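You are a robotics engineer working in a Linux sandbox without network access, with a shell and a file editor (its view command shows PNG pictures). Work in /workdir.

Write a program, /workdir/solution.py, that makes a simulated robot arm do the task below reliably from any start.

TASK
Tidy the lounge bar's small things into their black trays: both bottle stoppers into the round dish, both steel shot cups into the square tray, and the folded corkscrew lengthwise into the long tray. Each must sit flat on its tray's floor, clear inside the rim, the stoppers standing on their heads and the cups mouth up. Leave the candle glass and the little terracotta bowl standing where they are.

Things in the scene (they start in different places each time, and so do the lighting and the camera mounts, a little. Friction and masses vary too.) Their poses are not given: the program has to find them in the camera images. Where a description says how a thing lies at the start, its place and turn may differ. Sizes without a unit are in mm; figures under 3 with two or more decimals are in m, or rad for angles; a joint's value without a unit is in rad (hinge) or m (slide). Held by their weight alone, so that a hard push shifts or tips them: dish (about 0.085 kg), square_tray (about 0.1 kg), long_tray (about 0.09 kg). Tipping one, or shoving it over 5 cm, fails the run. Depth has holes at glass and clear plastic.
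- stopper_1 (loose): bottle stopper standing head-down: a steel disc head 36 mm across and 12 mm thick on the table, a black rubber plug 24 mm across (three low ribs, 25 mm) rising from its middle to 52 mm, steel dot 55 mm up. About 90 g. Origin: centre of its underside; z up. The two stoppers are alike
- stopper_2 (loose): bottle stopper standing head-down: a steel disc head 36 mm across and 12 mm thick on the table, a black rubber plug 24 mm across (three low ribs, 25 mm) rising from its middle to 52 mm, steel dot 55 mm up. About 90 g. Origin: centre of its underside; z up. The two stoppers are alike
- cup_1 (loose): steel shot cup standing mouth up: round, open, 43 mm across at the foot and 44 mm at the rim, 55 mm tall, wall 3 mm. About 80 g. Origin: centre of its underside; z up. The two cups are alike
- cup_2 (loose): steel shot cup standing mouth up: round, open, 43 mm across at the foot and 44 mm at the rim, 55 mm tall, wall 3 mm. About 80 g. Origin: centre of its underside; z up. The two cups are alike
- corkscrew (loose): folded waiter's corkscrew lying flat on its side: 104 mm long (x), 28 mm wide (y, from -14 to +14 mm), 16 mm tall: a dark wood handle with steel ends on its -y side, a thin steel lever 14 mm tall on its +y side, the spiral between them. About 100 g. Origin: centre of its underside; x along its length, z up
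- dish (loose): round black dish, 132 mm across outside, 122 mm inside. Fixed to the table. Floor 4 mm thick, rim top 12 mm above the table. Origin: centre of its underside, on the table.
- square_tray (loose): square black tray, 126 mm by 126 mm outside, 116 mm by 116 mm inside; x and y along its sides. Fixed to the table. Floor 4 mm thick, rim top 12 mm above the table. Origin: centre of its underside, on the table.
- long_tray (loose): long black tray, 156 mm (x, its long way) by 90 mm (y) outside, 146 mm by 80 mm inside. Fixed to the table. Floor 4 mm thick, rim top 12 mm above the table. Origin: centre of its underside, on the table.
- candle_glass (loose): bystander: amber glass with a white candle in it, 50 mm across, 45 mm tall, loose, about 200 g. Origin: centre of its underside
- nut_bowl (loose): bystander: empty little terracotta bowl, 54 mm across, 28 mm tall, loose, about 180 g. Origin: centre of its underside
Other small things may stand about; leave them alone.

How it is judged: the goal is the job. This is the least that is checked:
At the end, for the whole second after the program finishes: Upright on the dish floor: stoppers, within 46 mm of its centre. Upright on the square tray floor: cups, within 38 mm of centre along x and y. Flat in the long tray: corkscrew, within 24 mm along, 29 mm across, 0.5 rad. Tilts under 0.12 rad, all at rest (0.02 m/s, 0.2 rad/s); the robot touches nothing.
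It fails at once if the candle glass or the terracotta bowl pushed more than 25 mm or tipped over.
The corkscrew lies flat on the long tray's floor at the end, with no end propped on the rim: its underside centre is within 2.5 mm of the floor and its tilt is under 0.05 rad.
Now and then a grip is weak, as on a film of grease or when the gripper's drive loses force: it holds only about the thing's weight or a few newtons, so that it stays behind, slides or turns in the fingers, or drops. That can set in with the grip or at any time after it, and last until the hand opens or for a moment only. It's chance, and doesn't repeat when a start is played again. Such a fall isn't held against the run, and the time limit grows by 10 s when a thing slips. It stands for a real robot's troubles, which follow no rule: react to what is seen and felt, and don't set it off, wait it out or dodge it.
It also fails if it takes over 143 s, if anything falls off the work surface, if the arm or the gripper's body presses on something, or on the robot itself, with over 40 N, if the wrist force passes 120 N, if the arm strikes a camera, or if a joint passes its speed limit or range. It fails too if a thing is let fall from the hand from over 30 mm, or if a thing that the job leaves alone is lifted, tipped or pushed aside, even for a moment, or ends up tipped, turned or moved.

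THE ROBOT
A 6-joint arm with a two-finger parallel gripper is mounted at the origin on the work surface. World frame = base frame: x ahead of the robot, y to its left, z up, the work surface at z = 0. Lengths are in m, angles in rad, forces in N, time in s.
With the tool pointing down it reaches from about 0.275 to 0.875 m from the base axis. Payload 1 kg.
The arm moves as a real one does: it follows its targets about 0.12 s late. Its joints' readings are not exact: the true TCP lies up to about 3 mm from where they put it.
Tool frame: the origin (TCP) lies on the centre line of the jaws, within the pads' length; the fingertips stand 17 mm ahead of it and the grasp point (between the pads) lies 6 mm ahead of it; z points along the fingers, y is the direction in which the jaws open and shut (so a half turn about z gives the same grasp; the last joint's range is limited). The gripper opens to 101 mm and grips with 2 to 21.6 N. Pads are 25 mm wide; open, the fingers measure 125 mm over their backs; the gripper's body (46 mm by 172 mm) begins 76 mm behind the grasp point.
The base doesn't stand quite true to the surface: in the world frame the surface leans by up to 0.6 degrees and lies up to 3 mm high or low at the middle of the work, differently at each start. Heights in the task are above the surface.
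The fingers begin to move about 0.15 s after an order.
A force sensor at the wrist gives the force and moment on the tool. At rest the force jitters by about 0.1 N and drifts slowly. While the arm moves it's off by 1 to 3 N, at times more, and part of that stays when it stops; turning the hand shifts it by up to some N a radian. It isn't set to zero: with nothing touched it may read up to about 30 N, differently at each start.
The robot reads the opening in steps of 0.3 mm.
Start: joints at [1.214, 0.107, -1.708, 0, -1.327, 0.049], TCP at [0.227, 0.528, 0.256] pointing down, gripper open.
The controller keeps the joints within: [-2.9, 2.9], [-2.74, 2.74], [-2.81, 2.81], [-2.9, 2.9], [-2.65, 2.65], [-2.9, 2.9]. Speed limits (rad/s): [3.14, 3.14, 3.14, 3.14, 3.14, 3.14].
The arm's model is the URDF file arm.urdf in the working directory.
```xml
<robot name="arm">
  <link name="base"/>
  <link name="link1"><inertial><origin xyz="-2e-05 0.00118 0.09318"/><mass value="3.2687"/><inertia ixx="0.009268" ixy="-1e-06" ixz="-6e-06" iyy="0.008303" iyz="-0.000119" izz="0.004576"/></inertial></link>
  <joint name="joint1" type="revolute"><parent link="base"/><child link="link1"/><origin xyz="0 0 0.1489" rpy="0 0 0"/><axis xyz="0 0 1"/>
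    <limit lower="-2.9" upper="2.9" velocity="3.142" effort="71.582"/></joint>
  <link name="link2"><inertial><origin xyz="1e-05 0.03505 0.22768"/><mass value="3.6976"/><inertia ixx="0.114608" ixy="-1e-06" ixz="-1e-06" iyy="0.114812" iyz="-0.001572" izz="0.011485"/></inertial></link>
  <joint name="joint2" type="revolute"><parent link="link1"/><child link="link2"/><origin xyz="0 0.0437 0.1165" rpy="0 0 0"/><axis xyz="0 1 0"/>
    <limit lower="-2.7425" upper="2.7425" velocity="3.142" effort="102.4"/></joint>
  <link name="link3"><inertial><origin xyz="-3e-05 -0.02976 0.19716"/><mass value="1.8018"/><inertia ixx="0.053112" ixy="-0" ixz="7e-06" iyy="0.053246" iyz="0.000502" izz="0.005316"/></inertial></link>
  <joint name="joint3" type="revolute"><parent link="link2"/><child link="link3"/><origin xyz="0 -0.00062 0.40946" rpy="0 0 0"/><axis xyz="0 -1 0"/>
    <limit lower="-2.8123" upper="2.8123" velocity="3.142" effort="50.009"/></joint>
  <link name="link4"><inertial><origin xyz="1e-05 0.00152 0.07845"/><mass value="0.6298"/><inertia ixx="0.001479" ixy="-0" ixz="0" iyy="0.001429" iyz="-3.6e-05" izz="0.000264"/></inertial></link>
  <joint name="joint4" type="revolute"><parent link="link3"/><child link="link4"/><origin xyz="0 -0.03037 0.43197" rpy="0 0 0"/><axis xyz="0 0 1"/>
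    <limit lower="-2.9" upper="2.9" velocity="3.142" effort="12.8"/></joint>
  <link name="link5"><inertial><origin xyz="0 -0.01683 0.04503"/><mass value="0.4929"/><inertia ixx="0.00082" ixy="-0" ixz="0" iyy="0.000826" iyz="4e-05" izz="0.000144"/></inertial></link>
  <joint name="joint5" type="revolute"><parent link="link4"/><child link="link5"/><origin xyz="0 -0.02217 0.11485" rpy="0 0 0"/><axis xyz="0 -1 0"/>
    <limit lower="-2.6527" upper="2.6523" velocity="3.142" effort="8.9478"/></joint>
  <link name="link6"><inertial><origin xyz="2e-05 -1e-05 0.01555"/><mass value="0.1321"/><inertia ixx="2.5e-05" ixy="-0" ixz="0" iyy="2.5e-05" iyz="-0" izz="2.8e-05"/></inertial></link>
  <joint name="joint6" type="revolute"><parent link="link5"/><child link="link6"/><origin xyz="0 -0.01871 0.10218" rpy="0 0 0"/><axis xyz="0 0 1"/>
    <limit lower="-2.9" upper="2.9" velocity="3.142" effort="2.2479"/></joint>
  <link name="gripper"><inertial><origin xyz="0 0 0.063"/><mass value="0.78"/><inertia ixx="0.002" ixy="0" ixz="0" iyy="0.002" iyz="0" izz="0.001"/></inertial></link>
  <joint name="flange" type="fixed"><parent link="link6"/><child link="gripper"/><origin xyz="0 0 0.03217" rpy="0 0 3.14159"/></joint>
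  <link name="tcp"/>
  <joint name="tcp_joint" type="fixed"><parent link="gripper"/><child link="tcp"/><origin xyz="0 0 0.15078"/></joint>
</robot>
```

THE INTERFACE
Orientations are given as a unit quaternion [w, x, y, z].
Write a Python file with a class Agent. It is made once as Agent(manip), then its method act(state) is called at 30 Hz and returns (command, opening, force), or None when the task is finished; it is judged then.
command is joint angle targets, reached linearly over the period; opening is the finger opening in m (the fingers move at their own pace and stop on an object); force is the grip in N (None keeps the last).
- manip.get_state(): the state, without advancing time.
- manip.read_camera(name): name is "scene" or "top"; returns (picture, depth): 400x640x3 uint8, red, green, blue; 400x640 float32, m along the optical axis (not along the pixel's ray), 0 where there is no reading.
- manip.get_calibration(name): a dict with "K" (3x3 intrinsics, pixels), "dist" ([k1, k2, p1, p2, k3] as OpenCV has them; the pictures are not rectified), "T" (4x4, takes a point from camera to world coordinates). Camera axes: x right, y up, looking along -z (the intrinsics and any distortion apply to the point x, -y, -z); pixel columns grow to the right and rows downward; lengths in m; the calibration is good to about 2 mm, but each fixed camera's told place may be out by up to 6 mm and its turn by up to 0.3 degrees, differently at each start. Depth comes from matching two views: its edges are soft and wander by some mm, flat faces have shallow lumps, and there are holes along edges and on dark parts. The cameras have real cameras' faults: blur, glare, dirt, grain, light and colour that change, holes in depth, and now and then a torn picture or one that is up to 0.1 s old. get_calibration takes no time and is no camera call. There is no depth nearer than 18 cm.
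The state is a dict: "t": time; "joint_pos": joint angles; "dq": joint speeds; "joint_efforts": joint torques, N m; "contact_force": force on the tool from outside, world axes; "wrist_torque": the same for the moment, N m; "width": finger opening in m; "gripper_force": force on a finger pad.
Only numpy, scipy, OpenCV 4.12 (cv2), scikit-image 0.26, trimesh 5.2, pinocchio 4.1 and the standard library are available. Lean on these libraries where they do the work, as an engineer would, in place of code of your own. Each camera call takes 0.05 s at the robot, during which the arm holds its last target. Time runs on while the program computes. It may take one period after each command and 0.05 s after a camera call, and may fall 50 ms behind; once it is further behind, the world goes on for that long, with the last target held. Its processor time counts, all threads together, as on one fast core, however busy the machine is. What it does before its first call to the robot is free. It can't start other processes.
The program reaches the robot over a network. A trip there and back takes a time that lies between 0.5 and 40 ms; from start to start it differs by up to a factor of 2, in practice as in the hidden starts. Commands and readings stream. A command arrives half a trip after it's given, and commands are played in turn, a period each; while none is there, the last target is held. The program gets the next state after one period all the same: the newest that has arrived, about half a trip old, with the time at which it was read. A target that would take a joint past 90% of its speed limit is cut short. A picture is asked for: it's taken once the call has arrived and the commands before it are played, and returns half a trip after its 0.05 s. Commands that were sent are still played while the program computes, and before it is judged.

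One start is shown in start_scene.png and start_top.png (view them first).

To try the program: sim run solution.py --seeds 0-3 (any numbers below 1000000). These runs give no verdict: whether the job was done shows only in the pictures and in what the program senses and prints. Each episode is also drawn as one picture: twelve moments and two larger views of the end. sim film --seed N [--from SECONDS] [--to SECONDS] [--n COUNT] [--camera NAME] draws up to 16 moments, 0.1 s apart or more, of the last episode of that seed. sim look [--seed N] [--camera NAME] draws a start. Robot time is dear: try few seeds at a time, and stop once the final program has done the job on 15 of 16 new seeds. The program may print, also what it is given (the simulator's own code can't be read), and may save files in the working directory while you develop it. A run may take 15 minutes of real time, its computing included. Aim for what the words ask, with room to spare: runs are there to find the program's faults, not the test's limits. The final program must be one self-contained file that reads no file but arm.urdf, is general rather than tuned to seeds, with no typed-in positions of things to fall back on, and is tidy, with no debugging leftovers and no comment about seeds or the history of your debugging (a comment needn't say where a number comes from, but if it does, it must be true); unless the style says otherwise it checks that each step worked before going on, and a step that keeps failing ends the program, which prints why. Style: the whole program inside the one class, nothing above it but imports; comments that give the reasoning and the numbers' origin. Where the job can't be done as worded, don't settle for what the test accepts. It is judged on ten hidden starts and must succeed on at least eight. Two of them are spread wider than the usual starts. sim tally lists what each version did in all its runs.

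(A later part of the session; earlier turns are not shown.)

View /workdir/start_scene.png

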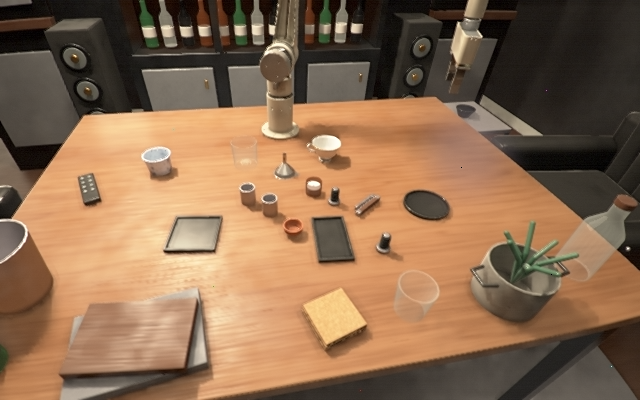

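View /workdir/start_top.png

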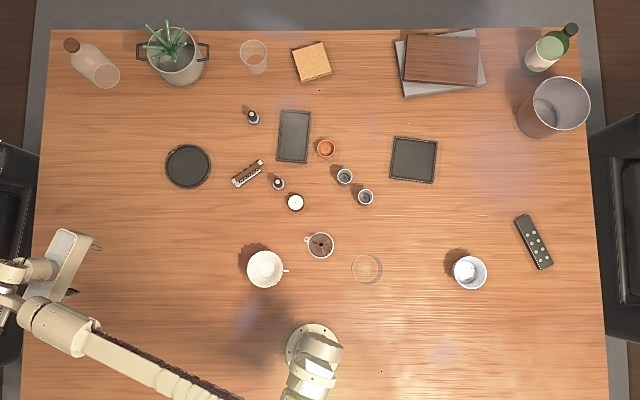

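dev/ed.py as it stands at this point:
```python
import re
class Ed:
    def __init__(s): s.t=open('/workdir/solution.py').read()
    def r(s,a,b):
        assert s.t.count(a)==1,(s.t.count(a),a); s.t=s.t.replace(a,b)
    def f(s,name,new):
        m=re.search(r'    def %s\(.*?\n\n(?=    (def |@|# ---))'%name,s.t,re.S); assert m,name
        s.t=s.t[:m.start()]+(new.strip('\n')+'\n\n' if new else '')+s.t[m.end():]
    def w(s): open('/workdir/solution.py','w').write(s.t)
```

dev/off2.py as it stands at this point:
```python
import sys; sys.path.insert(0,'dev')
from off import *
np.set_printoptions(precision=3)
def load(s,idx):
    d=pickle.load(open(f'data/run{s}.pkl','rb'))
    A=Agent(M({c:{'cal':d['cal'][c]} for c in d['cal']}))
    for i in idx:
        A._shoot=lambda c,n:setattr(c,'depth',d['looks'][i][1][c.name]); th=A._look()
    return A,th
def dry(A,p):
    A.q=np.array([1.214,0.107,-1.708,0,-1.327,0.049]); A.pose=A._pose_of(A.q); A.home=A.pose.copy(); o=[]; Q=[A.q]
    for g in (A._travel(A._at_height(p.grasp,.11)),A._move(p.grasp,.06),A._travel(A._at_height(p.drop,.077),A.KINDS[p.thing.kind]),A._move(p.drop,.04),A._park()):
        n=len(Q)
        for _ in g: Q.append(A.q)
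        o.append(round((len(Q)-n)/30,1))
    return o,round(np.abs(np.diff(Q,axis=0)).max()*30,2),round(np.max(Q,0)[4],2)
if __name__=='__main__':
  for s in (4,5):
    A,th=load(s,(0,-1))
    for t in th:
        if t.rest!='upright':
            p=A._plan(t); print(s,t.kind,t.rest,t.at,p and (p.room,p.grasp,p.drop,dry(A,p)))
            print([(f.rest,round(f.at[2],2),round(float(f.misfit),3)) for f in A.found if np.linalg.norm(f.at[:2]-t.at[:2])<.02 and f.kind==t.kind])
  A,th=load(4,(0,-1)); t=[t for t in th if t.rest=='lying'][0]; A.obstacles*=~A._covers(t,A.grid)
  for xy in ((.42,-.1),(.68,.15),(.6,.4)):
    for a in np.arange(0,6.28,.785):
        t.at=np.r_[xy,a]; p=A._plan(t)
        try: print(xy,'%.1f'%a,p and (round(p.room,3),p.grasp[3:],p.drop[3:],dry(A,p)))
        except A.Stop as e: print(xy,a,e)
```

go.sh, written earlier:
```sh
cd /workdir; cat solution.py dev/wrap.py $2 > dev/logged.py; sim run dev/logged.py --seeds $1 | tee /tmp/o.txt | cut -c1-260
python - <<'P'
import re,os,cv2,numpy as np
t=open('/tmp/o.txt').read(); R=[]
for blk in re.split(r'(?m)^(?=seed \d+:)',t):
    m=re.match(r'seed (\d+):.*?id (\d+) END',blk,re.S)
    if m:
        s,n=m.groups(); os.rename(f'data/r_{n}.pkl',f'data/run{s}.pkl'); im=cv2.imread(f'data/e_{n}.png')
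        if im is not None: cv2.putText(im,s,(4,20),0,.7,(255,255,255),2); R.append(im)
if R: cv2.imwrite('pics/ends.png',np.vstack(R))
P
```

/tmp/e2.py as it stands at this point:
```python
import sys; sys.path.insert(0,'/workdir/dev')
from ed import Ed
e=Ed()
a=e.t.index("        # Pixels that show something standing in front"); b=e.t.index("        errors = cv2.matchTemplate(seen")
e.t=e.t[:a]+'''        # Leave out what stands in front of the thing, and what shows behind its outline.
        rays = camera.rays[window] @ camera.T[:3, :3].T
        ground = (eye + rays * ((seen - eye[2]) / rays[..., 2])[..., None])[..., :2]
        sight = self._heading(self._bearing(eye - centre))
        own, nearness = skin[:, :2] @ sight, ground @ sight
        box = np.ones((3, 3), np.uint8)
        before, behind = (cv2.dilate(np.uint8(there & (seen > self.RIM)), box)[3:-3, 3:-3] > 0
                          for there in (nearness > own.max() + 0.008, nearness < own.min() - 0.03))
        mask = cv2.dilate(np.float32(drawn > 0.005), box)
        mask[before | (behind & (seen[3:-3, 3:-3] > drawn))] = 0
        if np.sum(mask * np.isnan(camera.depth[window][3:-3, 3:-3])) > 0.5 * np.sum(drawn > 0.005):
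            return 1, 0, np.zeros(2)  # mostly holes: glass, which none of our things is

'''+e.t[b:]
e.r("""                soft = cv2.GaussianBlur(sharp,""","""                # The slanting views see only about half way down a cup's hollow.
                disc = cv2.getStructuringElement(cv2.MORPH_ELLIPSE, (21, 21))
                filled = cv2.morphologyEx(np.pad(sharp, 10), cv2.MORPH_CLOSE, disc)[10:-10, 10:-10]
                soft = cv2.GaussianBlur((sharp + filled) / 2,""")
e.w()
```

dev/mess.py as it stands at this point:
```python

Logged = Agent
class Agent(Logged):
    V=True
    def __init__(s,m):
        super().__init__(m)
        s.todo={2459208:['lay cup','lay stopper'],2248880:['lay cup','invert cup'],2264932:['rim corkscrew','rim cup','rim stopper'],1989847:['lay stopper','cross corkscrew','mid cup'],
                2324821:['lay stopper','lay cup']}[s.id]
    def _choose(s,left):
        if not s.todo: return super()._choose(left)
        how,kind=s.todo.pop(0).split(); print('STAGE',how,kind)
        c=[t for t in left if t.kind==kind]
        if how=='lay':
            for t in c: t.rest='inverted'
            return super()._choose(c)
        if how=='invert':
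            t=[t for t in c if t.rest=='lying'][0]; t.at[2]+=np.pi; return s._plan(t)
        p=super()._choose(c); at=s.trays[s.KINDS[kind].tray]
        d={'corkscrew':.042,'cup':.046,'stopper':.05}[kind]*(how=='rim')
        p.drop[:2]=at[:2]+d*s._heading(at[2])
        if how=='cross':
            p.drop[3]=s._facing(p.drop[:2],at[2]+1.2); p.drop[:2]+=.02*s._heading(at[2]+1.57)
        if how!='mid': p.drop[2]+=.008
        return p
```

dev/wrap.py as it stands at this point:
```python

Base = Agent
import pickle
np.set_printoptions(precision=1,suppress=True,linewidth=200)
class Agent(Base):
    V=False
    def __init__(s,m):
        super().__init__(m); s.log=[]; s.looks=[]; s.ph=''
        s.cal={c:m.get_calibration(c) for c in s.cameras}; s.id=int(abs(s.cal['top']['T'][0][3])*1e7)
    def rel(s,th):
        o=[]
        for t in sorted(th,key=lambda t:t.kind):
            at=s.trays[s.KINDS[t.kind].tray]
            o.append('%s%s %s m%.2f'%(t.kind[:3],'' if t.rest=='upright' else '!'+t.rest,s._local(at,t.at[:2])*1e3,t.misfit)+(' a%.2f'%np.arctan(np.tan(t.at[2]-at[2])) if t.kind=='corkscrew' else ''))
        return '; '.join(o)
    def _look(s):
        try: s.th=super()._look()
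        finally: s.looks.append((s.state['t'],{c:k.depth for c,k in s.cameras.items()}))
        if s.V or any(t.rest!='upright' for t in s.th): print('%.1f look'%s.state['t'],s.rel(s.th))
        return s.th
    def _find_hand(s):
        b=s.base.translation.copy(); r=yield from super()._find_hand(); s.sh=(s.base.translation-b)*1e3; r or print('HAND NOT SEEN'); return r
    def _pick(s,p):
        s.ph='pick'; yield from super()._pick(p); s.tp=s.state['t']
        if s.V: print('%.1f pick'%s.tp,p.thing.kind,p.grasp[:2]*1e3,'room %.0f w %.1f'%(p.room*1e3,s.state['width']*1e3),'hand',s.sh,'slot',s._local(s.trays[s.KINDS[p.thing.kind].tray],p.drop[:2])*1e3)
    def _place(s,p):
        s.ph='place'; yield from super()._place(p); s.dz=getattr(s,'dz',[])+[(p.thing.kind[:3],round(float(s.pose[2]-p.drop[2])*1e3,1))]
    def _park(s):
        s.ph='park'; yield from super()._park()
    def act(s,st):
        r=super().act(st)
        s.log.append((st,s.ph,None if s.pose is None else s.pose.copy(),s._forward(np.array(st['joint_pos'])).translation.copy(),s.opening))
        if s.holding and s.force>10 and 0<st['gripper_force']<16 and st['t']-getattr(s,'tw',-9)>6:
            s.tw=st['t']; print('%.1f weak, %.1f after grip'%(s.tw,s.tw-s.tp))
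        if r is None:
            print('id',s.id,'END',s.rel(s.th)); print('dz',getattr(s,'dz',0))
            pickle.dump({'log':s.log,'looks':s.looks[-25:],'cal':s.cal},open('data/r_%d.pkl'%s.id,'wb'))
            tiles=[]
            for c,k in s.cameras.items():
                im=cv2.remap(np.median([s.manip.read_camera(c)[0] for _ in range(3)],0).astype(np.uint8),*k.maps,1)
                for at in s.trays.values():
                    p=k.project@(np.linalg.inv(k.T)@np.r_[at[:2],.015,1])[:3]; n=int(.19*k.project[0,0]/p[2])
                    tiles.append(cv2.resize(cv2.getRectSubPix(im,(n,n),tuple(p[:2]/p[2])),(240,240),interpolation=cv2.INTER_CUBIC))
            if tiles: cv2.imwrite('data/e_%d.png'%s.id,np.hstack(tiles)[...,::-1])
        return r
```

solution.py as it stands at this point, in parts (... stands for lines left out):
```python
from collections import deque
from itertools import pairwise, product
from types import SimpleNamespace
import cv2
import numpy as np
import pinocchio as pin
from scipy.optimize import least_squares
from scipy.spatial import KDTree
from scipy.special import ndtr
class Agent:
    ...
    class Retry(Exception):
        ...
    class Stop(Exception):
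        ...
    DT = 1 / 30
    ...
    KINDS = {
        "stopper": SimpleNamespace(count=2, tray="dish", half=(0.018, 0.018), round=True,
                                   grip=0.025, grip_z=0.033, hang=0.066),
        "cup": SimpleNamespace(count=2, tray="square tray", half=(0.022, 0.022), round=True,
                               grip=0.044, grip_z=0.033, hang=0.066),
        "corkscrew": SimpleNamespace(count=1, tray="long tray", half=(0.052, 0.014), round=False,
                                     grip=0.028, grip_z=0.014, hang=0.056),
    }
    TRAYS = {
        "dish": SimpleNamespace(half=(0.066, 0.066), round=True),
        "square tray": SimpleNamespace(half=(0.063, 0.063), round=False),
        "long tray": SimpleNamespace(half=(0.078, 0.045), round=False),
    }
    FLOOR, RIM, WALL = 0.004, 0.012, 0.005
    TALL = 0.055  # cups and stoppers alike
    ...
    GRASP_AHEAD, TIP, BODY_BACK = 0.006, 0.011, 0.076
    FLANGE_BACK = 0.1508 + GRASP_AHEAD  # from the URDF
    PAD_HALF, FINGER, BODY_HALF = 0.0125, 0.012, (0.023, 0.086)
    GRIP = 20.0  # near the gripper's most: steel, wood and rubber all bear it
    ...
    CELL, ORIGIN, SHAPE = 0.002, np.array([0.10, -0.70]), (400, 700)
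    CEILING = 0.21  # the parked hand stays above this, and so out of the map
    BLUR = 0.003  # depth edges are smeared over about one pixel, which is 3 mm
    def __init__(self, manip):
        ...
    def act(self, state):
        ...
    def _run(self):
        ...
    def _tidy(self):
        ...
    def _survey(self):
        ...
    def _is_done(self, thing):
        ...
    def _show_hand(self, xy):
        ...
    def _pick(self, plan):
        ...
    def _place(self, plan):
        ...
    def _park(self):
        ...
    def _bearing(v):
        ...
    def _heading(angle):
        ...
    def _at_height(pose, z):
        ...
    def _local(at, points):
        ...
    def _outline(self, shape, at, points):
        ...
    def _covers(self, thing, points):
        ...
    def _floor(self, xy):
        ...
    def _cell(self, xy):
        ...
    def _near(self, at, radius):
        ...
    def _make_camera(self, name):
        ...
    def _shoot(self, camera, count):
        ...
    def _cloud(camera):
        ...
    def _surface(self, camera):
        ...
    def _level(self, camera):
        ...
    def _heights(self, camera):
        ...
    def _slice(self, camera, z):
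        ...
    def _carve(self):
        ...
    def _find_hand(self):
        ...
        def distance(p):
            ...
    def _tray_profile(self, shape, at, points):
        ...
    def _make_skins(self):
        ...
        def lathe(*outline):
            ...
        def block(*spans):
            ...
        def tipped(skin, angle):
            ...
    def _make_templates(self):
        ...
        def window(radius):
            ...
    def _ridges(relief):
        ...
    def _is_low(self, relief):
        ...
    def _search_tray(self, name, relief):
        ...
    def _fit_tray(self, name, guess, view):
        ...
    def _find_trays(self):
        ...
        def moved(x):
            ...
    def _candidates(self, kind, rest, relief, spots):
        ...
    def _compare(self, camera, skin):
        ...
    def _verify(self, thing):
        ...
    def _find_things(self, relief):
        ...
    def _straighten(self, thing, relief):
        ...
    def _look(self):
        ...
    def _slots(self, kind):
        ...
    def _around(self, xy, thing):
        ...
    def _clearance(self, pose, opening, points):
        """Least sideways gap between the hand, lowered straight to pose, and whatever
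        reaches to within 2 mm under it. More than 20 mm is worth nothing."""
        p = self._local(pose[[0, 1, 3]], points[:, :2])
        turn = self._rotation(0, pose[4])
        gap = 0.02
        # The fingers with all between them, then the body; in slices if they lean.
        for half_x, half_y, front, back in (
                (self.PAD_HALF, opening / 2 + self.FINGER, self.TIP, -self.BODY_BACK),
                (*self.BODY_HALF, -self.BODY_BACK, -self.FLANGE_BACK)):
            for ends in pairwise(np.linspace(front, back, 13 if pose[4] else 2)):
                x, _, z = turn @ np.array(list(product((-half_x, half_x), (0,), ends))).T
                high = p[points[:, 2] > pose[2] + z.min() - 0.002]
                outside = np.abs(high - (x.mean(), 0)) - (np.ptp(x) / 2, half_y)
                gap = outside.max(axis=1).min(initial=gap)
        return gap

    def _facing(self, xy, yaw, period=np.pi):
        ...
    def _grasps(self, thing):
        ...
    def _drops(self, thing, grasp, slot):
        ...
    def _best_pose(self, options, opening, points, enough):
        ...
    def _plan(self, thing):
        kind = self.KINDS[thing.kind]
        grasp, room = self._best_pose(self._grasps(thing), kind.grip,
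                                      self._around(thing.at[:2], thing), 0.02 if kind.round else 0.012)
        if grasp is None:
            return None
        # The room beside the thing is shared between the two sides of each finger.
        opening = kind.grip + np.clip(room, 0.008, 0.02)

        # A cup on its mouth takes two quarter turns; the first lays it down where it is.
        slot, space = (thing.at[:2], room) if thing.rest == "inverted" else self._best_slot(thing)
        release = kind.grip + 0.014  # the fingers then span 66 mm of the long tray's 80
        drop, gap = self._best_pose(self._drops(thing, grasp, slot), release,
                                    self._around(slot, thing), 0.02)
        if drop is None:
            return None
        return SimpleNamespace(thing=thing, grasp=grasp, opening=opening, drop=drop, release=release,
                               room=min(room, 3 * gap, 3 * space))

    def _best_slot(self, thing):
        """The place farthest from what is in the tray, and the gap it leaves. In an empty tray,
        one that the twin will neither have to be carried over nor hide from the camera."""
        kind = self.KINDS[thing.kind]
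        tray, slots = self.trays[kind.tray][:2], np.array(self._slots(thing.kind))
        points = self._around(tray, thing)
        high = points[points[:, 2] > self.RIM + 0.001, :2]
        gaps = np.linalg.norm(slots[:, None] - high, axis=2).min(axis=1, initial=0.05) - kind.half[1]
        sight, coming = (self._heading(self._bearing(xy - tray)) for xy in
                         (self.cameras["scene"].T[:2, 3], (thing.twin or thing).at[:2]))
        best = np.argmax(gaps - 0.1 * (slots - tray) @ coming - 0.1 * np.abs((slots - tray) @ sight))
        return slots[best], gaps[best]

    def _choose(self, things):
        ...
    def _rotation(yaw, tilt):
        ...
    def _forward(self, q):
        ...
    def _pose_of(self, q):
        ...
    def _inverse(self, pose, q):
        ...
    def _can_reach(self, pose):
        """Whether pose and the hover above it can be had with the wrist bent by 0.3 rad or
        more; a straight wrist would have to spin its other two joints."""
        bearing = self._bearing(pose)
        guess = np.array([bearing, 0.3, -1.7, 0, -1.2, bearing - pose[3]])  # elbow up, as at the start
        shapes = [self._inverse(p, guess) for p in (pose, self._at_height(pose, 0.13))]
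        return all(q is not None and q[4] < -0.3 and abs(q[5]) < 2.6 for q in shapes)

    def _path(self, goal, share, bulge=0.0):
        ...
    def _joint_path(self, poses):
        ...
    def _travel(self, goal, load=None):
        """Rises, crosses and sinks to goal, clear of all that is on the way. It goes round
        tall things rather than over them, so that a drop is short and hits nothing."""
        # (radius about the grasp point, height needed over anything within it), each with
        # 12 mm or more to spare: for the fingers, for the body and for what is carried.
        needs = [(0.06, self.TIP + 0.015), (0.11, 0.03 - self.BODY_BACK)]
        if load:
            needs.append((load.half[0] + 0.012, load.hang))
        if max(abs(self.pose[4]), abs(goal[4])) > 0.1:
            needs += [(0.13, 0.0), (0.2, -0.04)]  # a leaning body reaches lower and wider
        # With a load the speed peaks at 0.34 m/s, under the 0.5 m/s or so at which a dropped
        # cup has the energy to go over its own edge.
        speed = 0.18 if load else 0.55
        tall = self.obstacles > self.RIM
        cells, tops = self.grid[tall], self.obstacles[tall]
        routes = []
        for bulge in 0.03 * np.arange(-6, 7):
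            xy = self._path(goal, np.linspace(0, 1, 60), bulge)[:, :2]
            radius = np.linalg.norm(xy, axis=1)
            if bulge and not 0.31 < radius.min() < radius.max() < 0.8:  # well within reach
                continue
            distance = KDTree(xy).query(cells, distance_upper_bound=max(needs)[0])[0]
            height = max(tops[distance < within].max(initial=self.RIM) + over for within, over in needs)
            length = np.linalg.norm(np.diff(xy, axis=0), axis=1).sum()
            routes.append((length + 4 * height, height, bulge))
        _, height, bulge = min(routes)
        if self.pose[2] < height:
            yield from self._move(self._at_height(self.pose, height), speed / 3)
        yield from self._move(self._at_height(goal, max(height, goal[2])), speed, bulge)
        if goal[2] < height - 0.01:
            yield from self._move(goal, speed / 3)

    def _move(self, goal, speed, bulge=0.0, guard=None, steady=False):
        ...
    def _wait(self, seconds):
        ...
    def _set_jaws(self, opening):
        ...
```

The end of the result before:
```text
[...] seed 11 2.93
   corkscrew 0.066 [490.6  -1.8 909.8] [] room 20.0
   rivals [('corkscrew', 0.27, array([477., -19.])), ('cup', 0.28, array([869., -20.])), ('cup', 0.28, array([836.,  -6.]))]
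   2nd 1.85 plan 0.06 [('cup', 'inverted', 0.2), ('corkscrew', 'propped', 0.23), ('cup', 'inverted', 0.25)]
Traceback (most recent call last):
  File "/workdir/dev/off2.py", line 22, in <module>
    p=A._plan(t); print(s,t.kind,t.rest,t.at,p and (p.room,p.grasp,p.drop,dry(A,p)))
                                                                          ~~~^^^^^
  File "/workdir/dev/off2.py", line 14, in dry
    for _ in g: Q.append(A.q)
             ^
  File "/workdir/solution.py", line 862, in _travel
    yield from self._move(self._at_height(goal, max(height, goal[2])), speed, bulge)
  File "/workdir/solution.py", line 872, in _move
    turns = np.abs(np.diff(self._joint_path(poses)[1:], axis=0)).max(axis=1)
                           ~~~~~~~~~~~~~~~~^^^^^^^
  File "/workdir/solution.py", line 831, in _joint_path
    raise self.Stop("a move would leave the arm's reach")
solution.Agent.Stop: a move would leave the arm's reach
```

```bash
cd /workdir; cat > /tmp/e5.py <<'E'
import sys; sys.path.insert(0,'/workdir/dev')
from ed import Ed
e=Ed()
e.r("""        yield from self._move(self._at_height(goal, max(height, goal[2])), speed, bulge)
""","""        # The hand crosses upright: turning while it leans could straighten the wrist.
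        above = self._at_height(goal, max(height, goal[2]))
        if abs(self.pose[4]) > 0.1:
            yield from self._move(np.r_[self.pose[:4], 0], speed)
        yield from self._move(np.r_[above[:4], 0], speed, bulge)
        if goal[4]:
            yield from self._move(above, speed)
""")
e.r("""        shapes = [self._inverse(p, guess) for p in (pose, self._at_height(pose, 0.13))]
        return all(q is not None and q[4] < -0.3 and abs(q[5]) < 2.6 for q in shapes)
""","""        for step in [np.r_[pose[:2], 0.13, pose[3], tilt] for tilt in np.linspace(0, pose[4], 5)] + [pose]:
            q = self._inverse(step, q)
            if q is None or q[4] > -0.3 or abs(q[5]) > 2.6:
                return False
        return True
""")
e.r("guess = np.array([bearing","q = np.array([bearing")
e.w()
E
python /tmp/e5.py; wc -l solution.py; grep -o '    def [a-z_]*' solution.py | sort | uniq -d; export OMP_NUM_THREADS=1 OPENBLAS_NUM_THREADS=1; python dev/off2.py | sed 's/np.float64//g; s/array//g'
```

```text
915 solution.py
4 stopper lying [ 0.442 -0.094  3.142] ((0.02), ([ 0.437, -0.094,  0.02 ,  0.   , -0.96 ]), ([ 0.562, -0.051,  0.037, -1.662,  0.611]), ([2.9, 1.5, 5.5, 1.0, 2.6], (2.15), (-0.33)))
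[('upright', (0.0), 0.244), ('upright', (0.0), 0.544), ('lying', (3.14), 0.037), ('lying', (6.28), 0.273), ('lying', (3.84), 0.632)]
5 cup inverted [0.683 0.138 0.   ] ((-0.02038210601993775), ([0.683, 0.138, 0.037, 0.199, 0.785]), ([ 0.683,  0.138,  0.026, -0.587, -0.785]), ([2.2, 1.2, 5.0, 1.3, 3.2], (2.11), (-0.68)))
[('upright', (0.0), 0.186), ('lying', (2.62), 0.108), ('lying', (5.76), 0.147), ('inverted', (0.0), 0.018)]
(0.42, -0.1) 0.0 ((0.02), ([0.   , 0.785]), ([ 1.218, -0.785]), ([2.0, 1.5, 4.0, 1.0, 2.8], (2.12), (-1.03)))
(0.42, -0.1) 0.8 ((0.02), ([0.785, 0.785]), ([ 1.218, -0.785]), ([1.9, 1.5, 3.7, 1.0, 2.8], (2.13), (-1.03)))
(0.42, -0.1) 1.6 ((0.02), ([-1.572, -0.785]), ([-1.662,  0.785]), ([2.2, 1.5, 3.9, 1.0, 2.7], (2.14), (-1.03)))
(0.42, -0.1) 2.4 ((0.02), ([-0.787, -0.785]), ([-1.662,  0.785]), ([2.4, 1.5, 4.2, 1.0, 2.7], (2.14), (-0.61)))
(0.42, -0.1) 3.1 ((0.02), ([-0.002, -0.785]), ([-1.662,  0.785]), ([2.2, 1.5, 4.7, 1.0, 2.7], (2.14), (-0.32)))
(0.42, -0.1) 3.9 ((0.02), ([ 0.783, -0.785]), ([-1.662,  0.785]), ([2.3, 1.5, 5.5, 1.0, 2.7], (2.14), (-0.95)))
(0.42, -0.1) 4.7 ((0.02), ([-1.573,  0.785]), ([ 1.218, -0.785]), ([2.0, 1.5, 5.3, 1.0, 2.8], (2.13), (-1.03)))
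(0.42, -0.1) 5.5 ((0.02), ([-0.788,  0.785]), ([ 1.218, -0.785]), ([2.0, 1.5, 4.6, 1.0, 2.8], (2.15), (-1.03)))
(0.68, 0.15) 0.0 ((0.02), ([0.   , 0.611]), ([ 1.218, -0.96 ]), ([2.0, 1.5, 5.4, 1.0, 2.9], (2.13), (-1.06)))
(0.68, 0.15) 0.8 ((0.012), ([0.785, 0.436]), ([ 1.218, -1.134]), ([1.8, 1.5, 5.1, 1.0, 3.0], (2.15), (-1.06)))
(0.68, 0.15) 1.6 ((0.02), ([1.57, 0.96]), ([ 1.48 , -0.611]), ([2.1, 1.5, 5.0, 1.0, 2.6], (2.11), (-1.08)))
(0.68, 0.15) 2.4 ((0.02), ([-0.787, -0.785]), ([-1.662,  0.785]), ([2.2, 1.5, 5.2, 1.0, 2.7], (2.14), (-0.87)))
(0.68, 0.15) 3.1 ((0.02), ([-0.002, -0.436]), ([-1.4  ,  1.134]), ([1.9, 1.5, 5.0, 1.0, 2.8], (2.07), (-0.46)))
(0.68, 0.15) 3.9 ((0.02), ([ 0.783, -0.785]), ([-1.662,  0.785]), ([2.3, 1.5, 5.8, 1.0, 2.7], (2.14), (-0.55)))
(0.68, 0.15) 4.7 ((0.02), ([ 1.568, -0.785]), ([-1.662,  0.785]), ([2.1, 1.5, 6.1, 1.0, 2.7], (2.14), (-1.08)))
(0.68, 0.15) 5.5 ((0.003), ([-0.788,  0.436]), ([ 1.218, -1.134]), ([1.7, 1.5, 5.5, 1.0, 3.0], (2.15), (-1.06)))
(0.6, 0.4) 0.0 ((0.02), ([0.   , 0.785]), ([ 1.218, -0.785]), ([2.2, 1.5, 6.9, 1.0, 2.8], (2.15), (-1.06)))
(0.6, 0.4) 0.8 ((0.02), ([0.785, 0.785]), ([ 1.218, -0.785]), ([2.4, 1.5, 7.1, 1.0, 2.8], (2.12), (-1.06)))
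(0.6, 0.4) 1.6 ((0.02), ([1.57 , 0.785]), ([ 1.48 , -0.785]), ([2.0, 1.5, 6.7, 1.0, 2.7], (2.11), (-1.09)))
(0.6, 0.4) 2.4 ((0.02), ([-0.787, -0.785]), ([-1.662,  0.785]), ([2.2, 1.5, 6.8, 1.0, 2.7], (2.14), (-1.09)))
(0.6, 0.4) 3.1 ((0.02), ([-0.002, -0.611]), ([-1.662,  0.96 ]), ([2.1, 1.5, 6.9, 1.0, 2.8], (2.14), (-0.51)))
(0.6, 0.4) 3.9 ((0.02), ([ 0.783, -0.436]), ([-1.4  ,  1.134]), ([1.9, 1.5, 6.6, 1.0, 2.8], (2.14), (-0.49)))
(0.6, 0.4) 4.7 ((0.02), ([ 1.568, -0.611]), ([-1.662,  0.96 ]), ([2.0, 1.5, 6.8, 1.0, 2.8], (2.14), (-0.86)))
(0.6, 0.4) 5.5 ((0.02), ([-0.788,  0.785]), ([ 1.218, -0.785]), ([2.1, 1.5, 6.8, 1.0, 2.8], (2.12), (-1.06)))
```

```bash
cd /workdir; cat > /tmp/e6.py <<'E'
import sys; sys.path.insert(0,'/workdir/dev')
from ed import Ed
e=Ed()
e.r("""the first lays it down where it is.
        slot, space = (thing.at[:2], room) if""","""the first lays it on the table.
        slot, space = self._free_spot() if""")
e.r("    def _best_slot(",'''    def _free_spot(self):
        """The barest place in the middle of the arm's reach, and the gap a lying cup has there."""
        bare = self.CELL * cv2.distanceTransform(np.uint8(self.obstacles == 0), cv2.DIST_L2, 5)
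        bare[np.any(np.abs(self.grid - (0.53, 0)) > (0.1, 0.3), axis=-1)] = 0
        return self.grid.reshape(-1, 2)[bare.argmax()], bare.max() - 0.04

    def _best_slot(''')
e.r("then the body; in slices","the body and the wrist; in slices")
e.r("""-self.BODY_BACK, -self.FLANGE_BACK)):""","""-self.BODY_BACK, -self.FLANGE_BACK),
                (0.05, 0.07, -self.FLANGE_BACK, -self.FLANGE_BACK - 0.18)):""")
e.w()
E
python /tmp/e6.py; python - <<'E'
s=open('/workdir/dev/mess.py').read()
s=s.replace("2459208:['lay cup','lay stopper']","2459208:['lay stopper']").replace("2264932:['rim corkscrew','rim cup','rim stopper']","2264932:['high cup','swing corkscrew','rim stopper']")
s=s.replace("        d={'cork","""        if how=='high': p.grasp[2]+=.018; return p
        if how=='swing': p.grasp[:2]+=.014*s._heading(p.grasp[3]); s.swing=True; return p
        d={'cork""")
s+='''    def _place(s,p):
        if getattr(s,'swing',0): s.swing=False; s.force=2.0
        yield from super()._place(p)
'''
open('/workdir/dev/mess.py','w').write(s)
E
bash dev/go.sh 4-6 dev/mess.py | cut -c1-190
```

View /workdir/pics/ends.png

```bash
cd /workdir; sed -n 1,470p solution.py
```

```bash
cd /workdir; sed -n '471,$p' solution.py
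```

```text
seed 4: ran (103.89 s, 9.76 s of it while the program computed)
  peaks (forces smoothed over 0.04 s; joint_speed as a share of its limit): {'wrist_N': 3.16, 'joint_speed': 0.67}
  printed:
    0.0 look cor [238.7 369.1] m0.05 a-1.41; cup [-120.5   31.2] m0.05; cup [-206.2  -35.2] m0.05; sto [  96.7 -213. ] m0.02; sto [-128.6  -70.7] m0.02
    STAGE lay stopper
    8.6 pick stopper [440. -96.] room 20 w 23.5 hand [-2.2 -0.6 -1.2] slot [ 62.  306.9]
    20.9 look cor [240.9 367.8] m0.06 a-1.38; cup [-120.4   30.6] m0.05; cup [-206.2  -36.4] m0.06; sto [  97.2 -212.7] m0.02; sto!lying [ 66.8 309.2] m0.04
    26.4 pick cup [401.4 196.7] room 20 w 43.7 hand [2.1 1.7 1.5] slot [ 21.9 -21.9]
    32.2 look cor [240.5 369.2] m0.07 a-1.42; cup [ 21.6 -21.4] m0.04; cup [-206.7  -33.5] m0.05; sto [  97.  -212.3] m0.03; sto!lying [ 67.1 310.4] m0.03
    37.6 pick cup [450.1  99.9] room 20 w 43.0 hand [-0.5 -0.8 -0.1] slot [-21.9  21.9]
    43.8 look cor [236.9 371.1] m0.05 a-1.41; cup [ 22.  -19.6] m0.03; cup [-21.6  23.7] m0.05; sto [  97.  -212.8] m0.02; sto!lying [ 67.5 310.2] m0.03
    49.6 pick stopper [ 665.1 -238. ] room 20 w 23.5 hand [-0.6  0.7 -1. ] slot [ -7.  -26.1]
    56.1 look cor [235.6 371.3] m0.07 a-1.41; cup [ 21.9 -20. ] m0.03; cup [-21.   22.8] m0.05; sto [ -7.8 -27.8] m0.03; sto!lying [ 66.9 310.6] m0.03
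    63.6 pick stopper [630.  286.4] room 20 w 23.5 hand [-0.1 -0.3 -0. ] slot [ 7.  26.1]
    67.4 weak, 3.8 after grip
    74.4 look cor [238.  369.7] m0.06 a-1.43; cup [ 21.1 -20.4] m0.04; cup [-21.7  24. ] m0.04; sto [ 1.9 16.8] m0.03; sto [ -7.6 -27.2] m0.03
    80.0 pick stopper [571.   -8.8] room 20 w 23.5 hand [ 0.6 -0.8  0.6] slot [ 7.  26.1]
    85.6 look cor [237.2 370.3] m0.06 a-1.43; cup [ 21.9 -20. ] m0.03; cup [-20.7  23.5] m0.05; sto [ 7.9 25.5] m0.02; sto [ -7.2 -26.9] m0.03
    91.3 pick corkscrew [700.6 121.7] room 8 w 27.8 hand [ 0.5 -0.6 -0.9] slot [0. 0.]
    100.2 look cor [-6.7  0. ] m0.08 a-0.04; cup [ 21.  -19.2] m0.03; cup [-21.6  24.7] m0.05; sto [ -7.9 -26.7] m0.03; sto [ 8.1 25.5] m0.03
    Done: all five things are seen in their trays.
    id 2459208 END cor [-6.7  0. ] m0.08 a-0.04; cup [ 21.  -19.2] m0.03; cup [-21.6  24.7] m0.05; sto [ -7.9 -26.7] m0.03; sto [ 8.1 25.5] m0.03
    dz [('sto', -1.7), ('cup', 0.4), ('cup', 0.1), ('sto', 0.1), ('sto', 3.1), ('sto', 0.3), ('cor', -0.8)]
seed 5: ran (129.1 s, 10.82 s of it while the program computed)
  peaks (forces smoothed over 0.04 s; joint_speed as a share of its limit): {'wrist_N': 2.89, 'joint_speed': 0.68}
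  printed:
    0.0 look cor [-369.5  331.9] m0.07 a-1.37; cup [-77.5 136.8] m0.04; cup [-318.4   81.6] m0.06; sto [ 60.5 665. ] m0.02; sto [-73.6 317.3] m0.05
    STAGE lay cup
    8.7 pick cup [ 488.7 -160.2] room 20 w 42.4 hand [-0.8  2.7 -0.6] slot [-391.6  -54.9]
    8.8 weak, 0.1 after grip
    17.9 look cor [-371.1  332.7] m0.08 a-1.31; cup!lying [-384.9  -64.4] m0.02; cup [-77.5 136.2] m0.04; sto [ 57.9 665.9] m0.03; sto [-74.9 317. ] m0.04
    STAGE invert cup
    24.4 pick cup [ 615.9 -263. ] room 20 w 43.7 hand [ 0.4 -1.   0.7] slot [ 21.9 -21.9]
    36.2 look cor [-369.3  334.8] m0.06 a-1.31; cup!inverted [ 22.2 -23.3] m0.02; cup [-77.4 136.8] m0.04; sto [ 57.9 665.2] m0.03; sto [-75.6 316.5] m0.05
    41.8 pick cup [501.5  86.7] room 20 w 43.0 hand [ 0.8 -1.8  0.3] slot [-21.9  21.9]
    48.0 look cor [-370.9  333.1] m0.08 a-1.29; cup!inverted [ 22.2 -22.6] m0.02; cup [-21.4  25.2] m0.03; sto [ 58.  665.1] m0.02; sto [-74.4 316.5] m0.03
    53.9 pick stopper [ 417.1 -116.8] room 20 w 23.5 hand [-1.2  1.1  0.2] slot [  7.  -26.1]
    60.8 look cor [-369.5  334.8] m0.08 a-1.33; cup!inverted [ 22.4 -20.5] m0.02; cup [-21.3  26.6] m0.03; sto [ 57.  665.1] m0.04; sto [  7.8 -28.1] m0.04
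    67.5 pick corkscrew [693.8 -64.2] room 20 w 27.8 hand [ 1.7  0.1 -0.9] slot [0. 0.]
    76.3 look cor [ 5.3 -2.4] m0.08 a0.01; cup!inverted [ 22.3 -21.1] m0.02; cup [-21.5  25.6] m0.03; sto [ 57.5 665.4] m0.03; sto [  6.7 -28.5] m0.04
    81.9 pick stopper [548.5 232.7] room 20 w 23.5 hand [-1.2 -0.4 -0.6] slot [-7.  26.1]
    91.8 look cor [ 4.5 -1.8] m0.09 a0.02; cup!inverted [ 22.1 -22.8] m0.02; cup [-21.5  25.2] m0.03; sto [-6.8 24. ] m0.02; sto [  6.4 -28.8] m0.04
    98.4 pick cup [682.7 139.2] room 4 w 42.4 hand [1.  0.6 0.4] slot [-67.3 214.8]
    109.0 look cor [ 5.2 -2.3] m0.09 a-0.00; cup!lying [-74.1 221.3] m0.02; cup [-23.8  24.8] m0.03; sto [-6.9 24.1] m0.03; sto [  6.2 -28.3] m0.04
    115.4 pick cup [417.1 118.2] room 3 w 45.7 hand [-1.2 -0.6 -0.5] slot [ 21.9 -21.9]
    125.7 look cor [ 5.4 -1.8] m0.08 a0.01; cup [-23.6  25.3] m0.02; cup [ 21.  -20.6] m0.03; sto [-7.4 23.8] m0.02; sto [  7.1 -27.9] m0.03
    Done: all five things are seen in their trays.
    id 2248880 END cor [ 5.4 -1.8] m0.08 a0.01; cup [-23.6  25.3] m0.02; cup [ 21.  -20.6] m0.03; sto [-7.4 23.8] m0.02; sto [  7.1 -27.9] m0.03
    dz [('cup', 0.9), ('cup', 1.5), ('cup', 0.3), ('sto', -0.8), ('cor', 0.8), ('sto', -1.5), ('cup', -2.2), ('cup', 3.1)]
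seed 6: ran (90.22 s, 8.93 s of it while the program computed)
  peaks (forces smoothed over 0.04 s; joint_speed as a share of its limit): {'wrist_N': 5.51, 'joint_speed': 0.67}
  printed:
    0.0 look cor [-134.1 -250.7] m0.11 a1.28; cup [-132.2   85.2] m0.03; cup [227.9  27.1] m0.04; sto [113.1 394.7] m0.03; sto [116.   79.7] m0.03
    STAGE high cup
    7.8 pick cup [ 529.  -123.5] room 20 w 43.4 hand [ 0.   1.3 -0.7] slot [-21.9  21.9]
    9.8 s, cup: it touched down early.
    12.6 s, cup: no floor was felt.
    15.3 look cor [-134.3 -250.2] m0.14 a1.29; cup [-21.7  20.2] m0.03; cup [228.1  26.5] m0.04; sto [115.9  79.5] m0.03; sto [113.6 394.8] m0.03
    STAGE swing corkscrew
    21.5 pick corkscrew [425.2  98.2] room 20 w 28.1 hand [-0.6 -0.8  1.5] slot [0. 0.]
    28.5 look cor [-17.2   1. ] m0.07 a0.08; cup [-21.6  21.3] m0.03; cup [228.3  27.1] m0.04; sto [114.2 395.1] m0.03; sto [116.1  79.6] m0.03
    STAGE rim stopper
    34.2 pick stopper [ 504.9 -246.8] room 20 w 23.5 hand [ 0.8 -0.2 -0.9] slot [50. -0.]
    39.5 look cor [-16.6   1.3] m0.08 a0.04; cup [-21.6  20.9] m0.03; cup [228.3  25.5] m0.05; sto [115.1 394.9] m0.03; sto [44. -0.] m0.08
    44.8 pick stopper [ 431.9 -326.5] room 20 w 23.8 hand [1.  0.2 0. ] slot [  7.  -26.1]
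    50.2 look cor [-16.8   2.4] m0.08 a0.03; cup [228.5  26.8] m0.04; cup [-21.8  21.7] m0.04; sto [ 10.3 -30.7] m0.03; sto [112.8 394. ] m0.04
    56.0 pick cup [618.9 230.5] room 20 w 42.7 hand [-2.2  0.4  0.4] slot [ 21.9 -21.9]
    62.8 look cor [-16.2   1.8] m0.08 a-0.01; cup [-21.5  20.9] m0.03; cup [ 20.9 -22.6] m0.04; sto [ 11.1 -30.3] m0.03; sto [112.3 394.9] m0.03
    68.1 pick stopper [503.1  68.6] room 20 w 23.5 hand [ 0.9 -0.4  0.4] slot [-7.  26.1]
    76.2 look cor [-16.5   1.3] m0.07 a0.04; cup [-22.3  20.9] m0.03; cup [ 20.5 -23.2] m0.04; sto [-8.5 25.4] m0.02; sto [ 10.2 -31.5] m0.03
    81.3 pick stopper [ 402.6 -356.7] room 20 w 23.5 hand [ 0.5 -1.1 -0.4] slot [  7.  -26.1]
    86.5 look cor [-16.8   1.6] m0.08 a0.01; cup [-21.8  21.2] m0.03; cup [ 20.8 -22.8] m0.04; sto [  7.1 -23.9] m0.03; sto [-8.4 25.4] m0.03
    Done: all five things are seen in their trays.
    id 2264932 END cor [-16.8   1.6] m0.08 a0.01; cup [-21.8  21.2] m0.03; cup [ 20.8 -22.8] m0.04; sto [  7.1 -23.9] m0.03; sto [-8.4 25.4] m0.03
    dz [('cup', -7.0), ('cor', -0.3), ('sto', 0.3), ('sto', -1.7), ('cup', 0.5), ('sto', 0.7), ('sto', 0.3)]
seed 4 drawn, picture: /workdir/pics/film_26_4.png
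seed 5 drawn, picture: /workdir/pics/film_26_5.png
seed 6 drawn, picture: /workdir/pics/film_26_6.png
3 run
```

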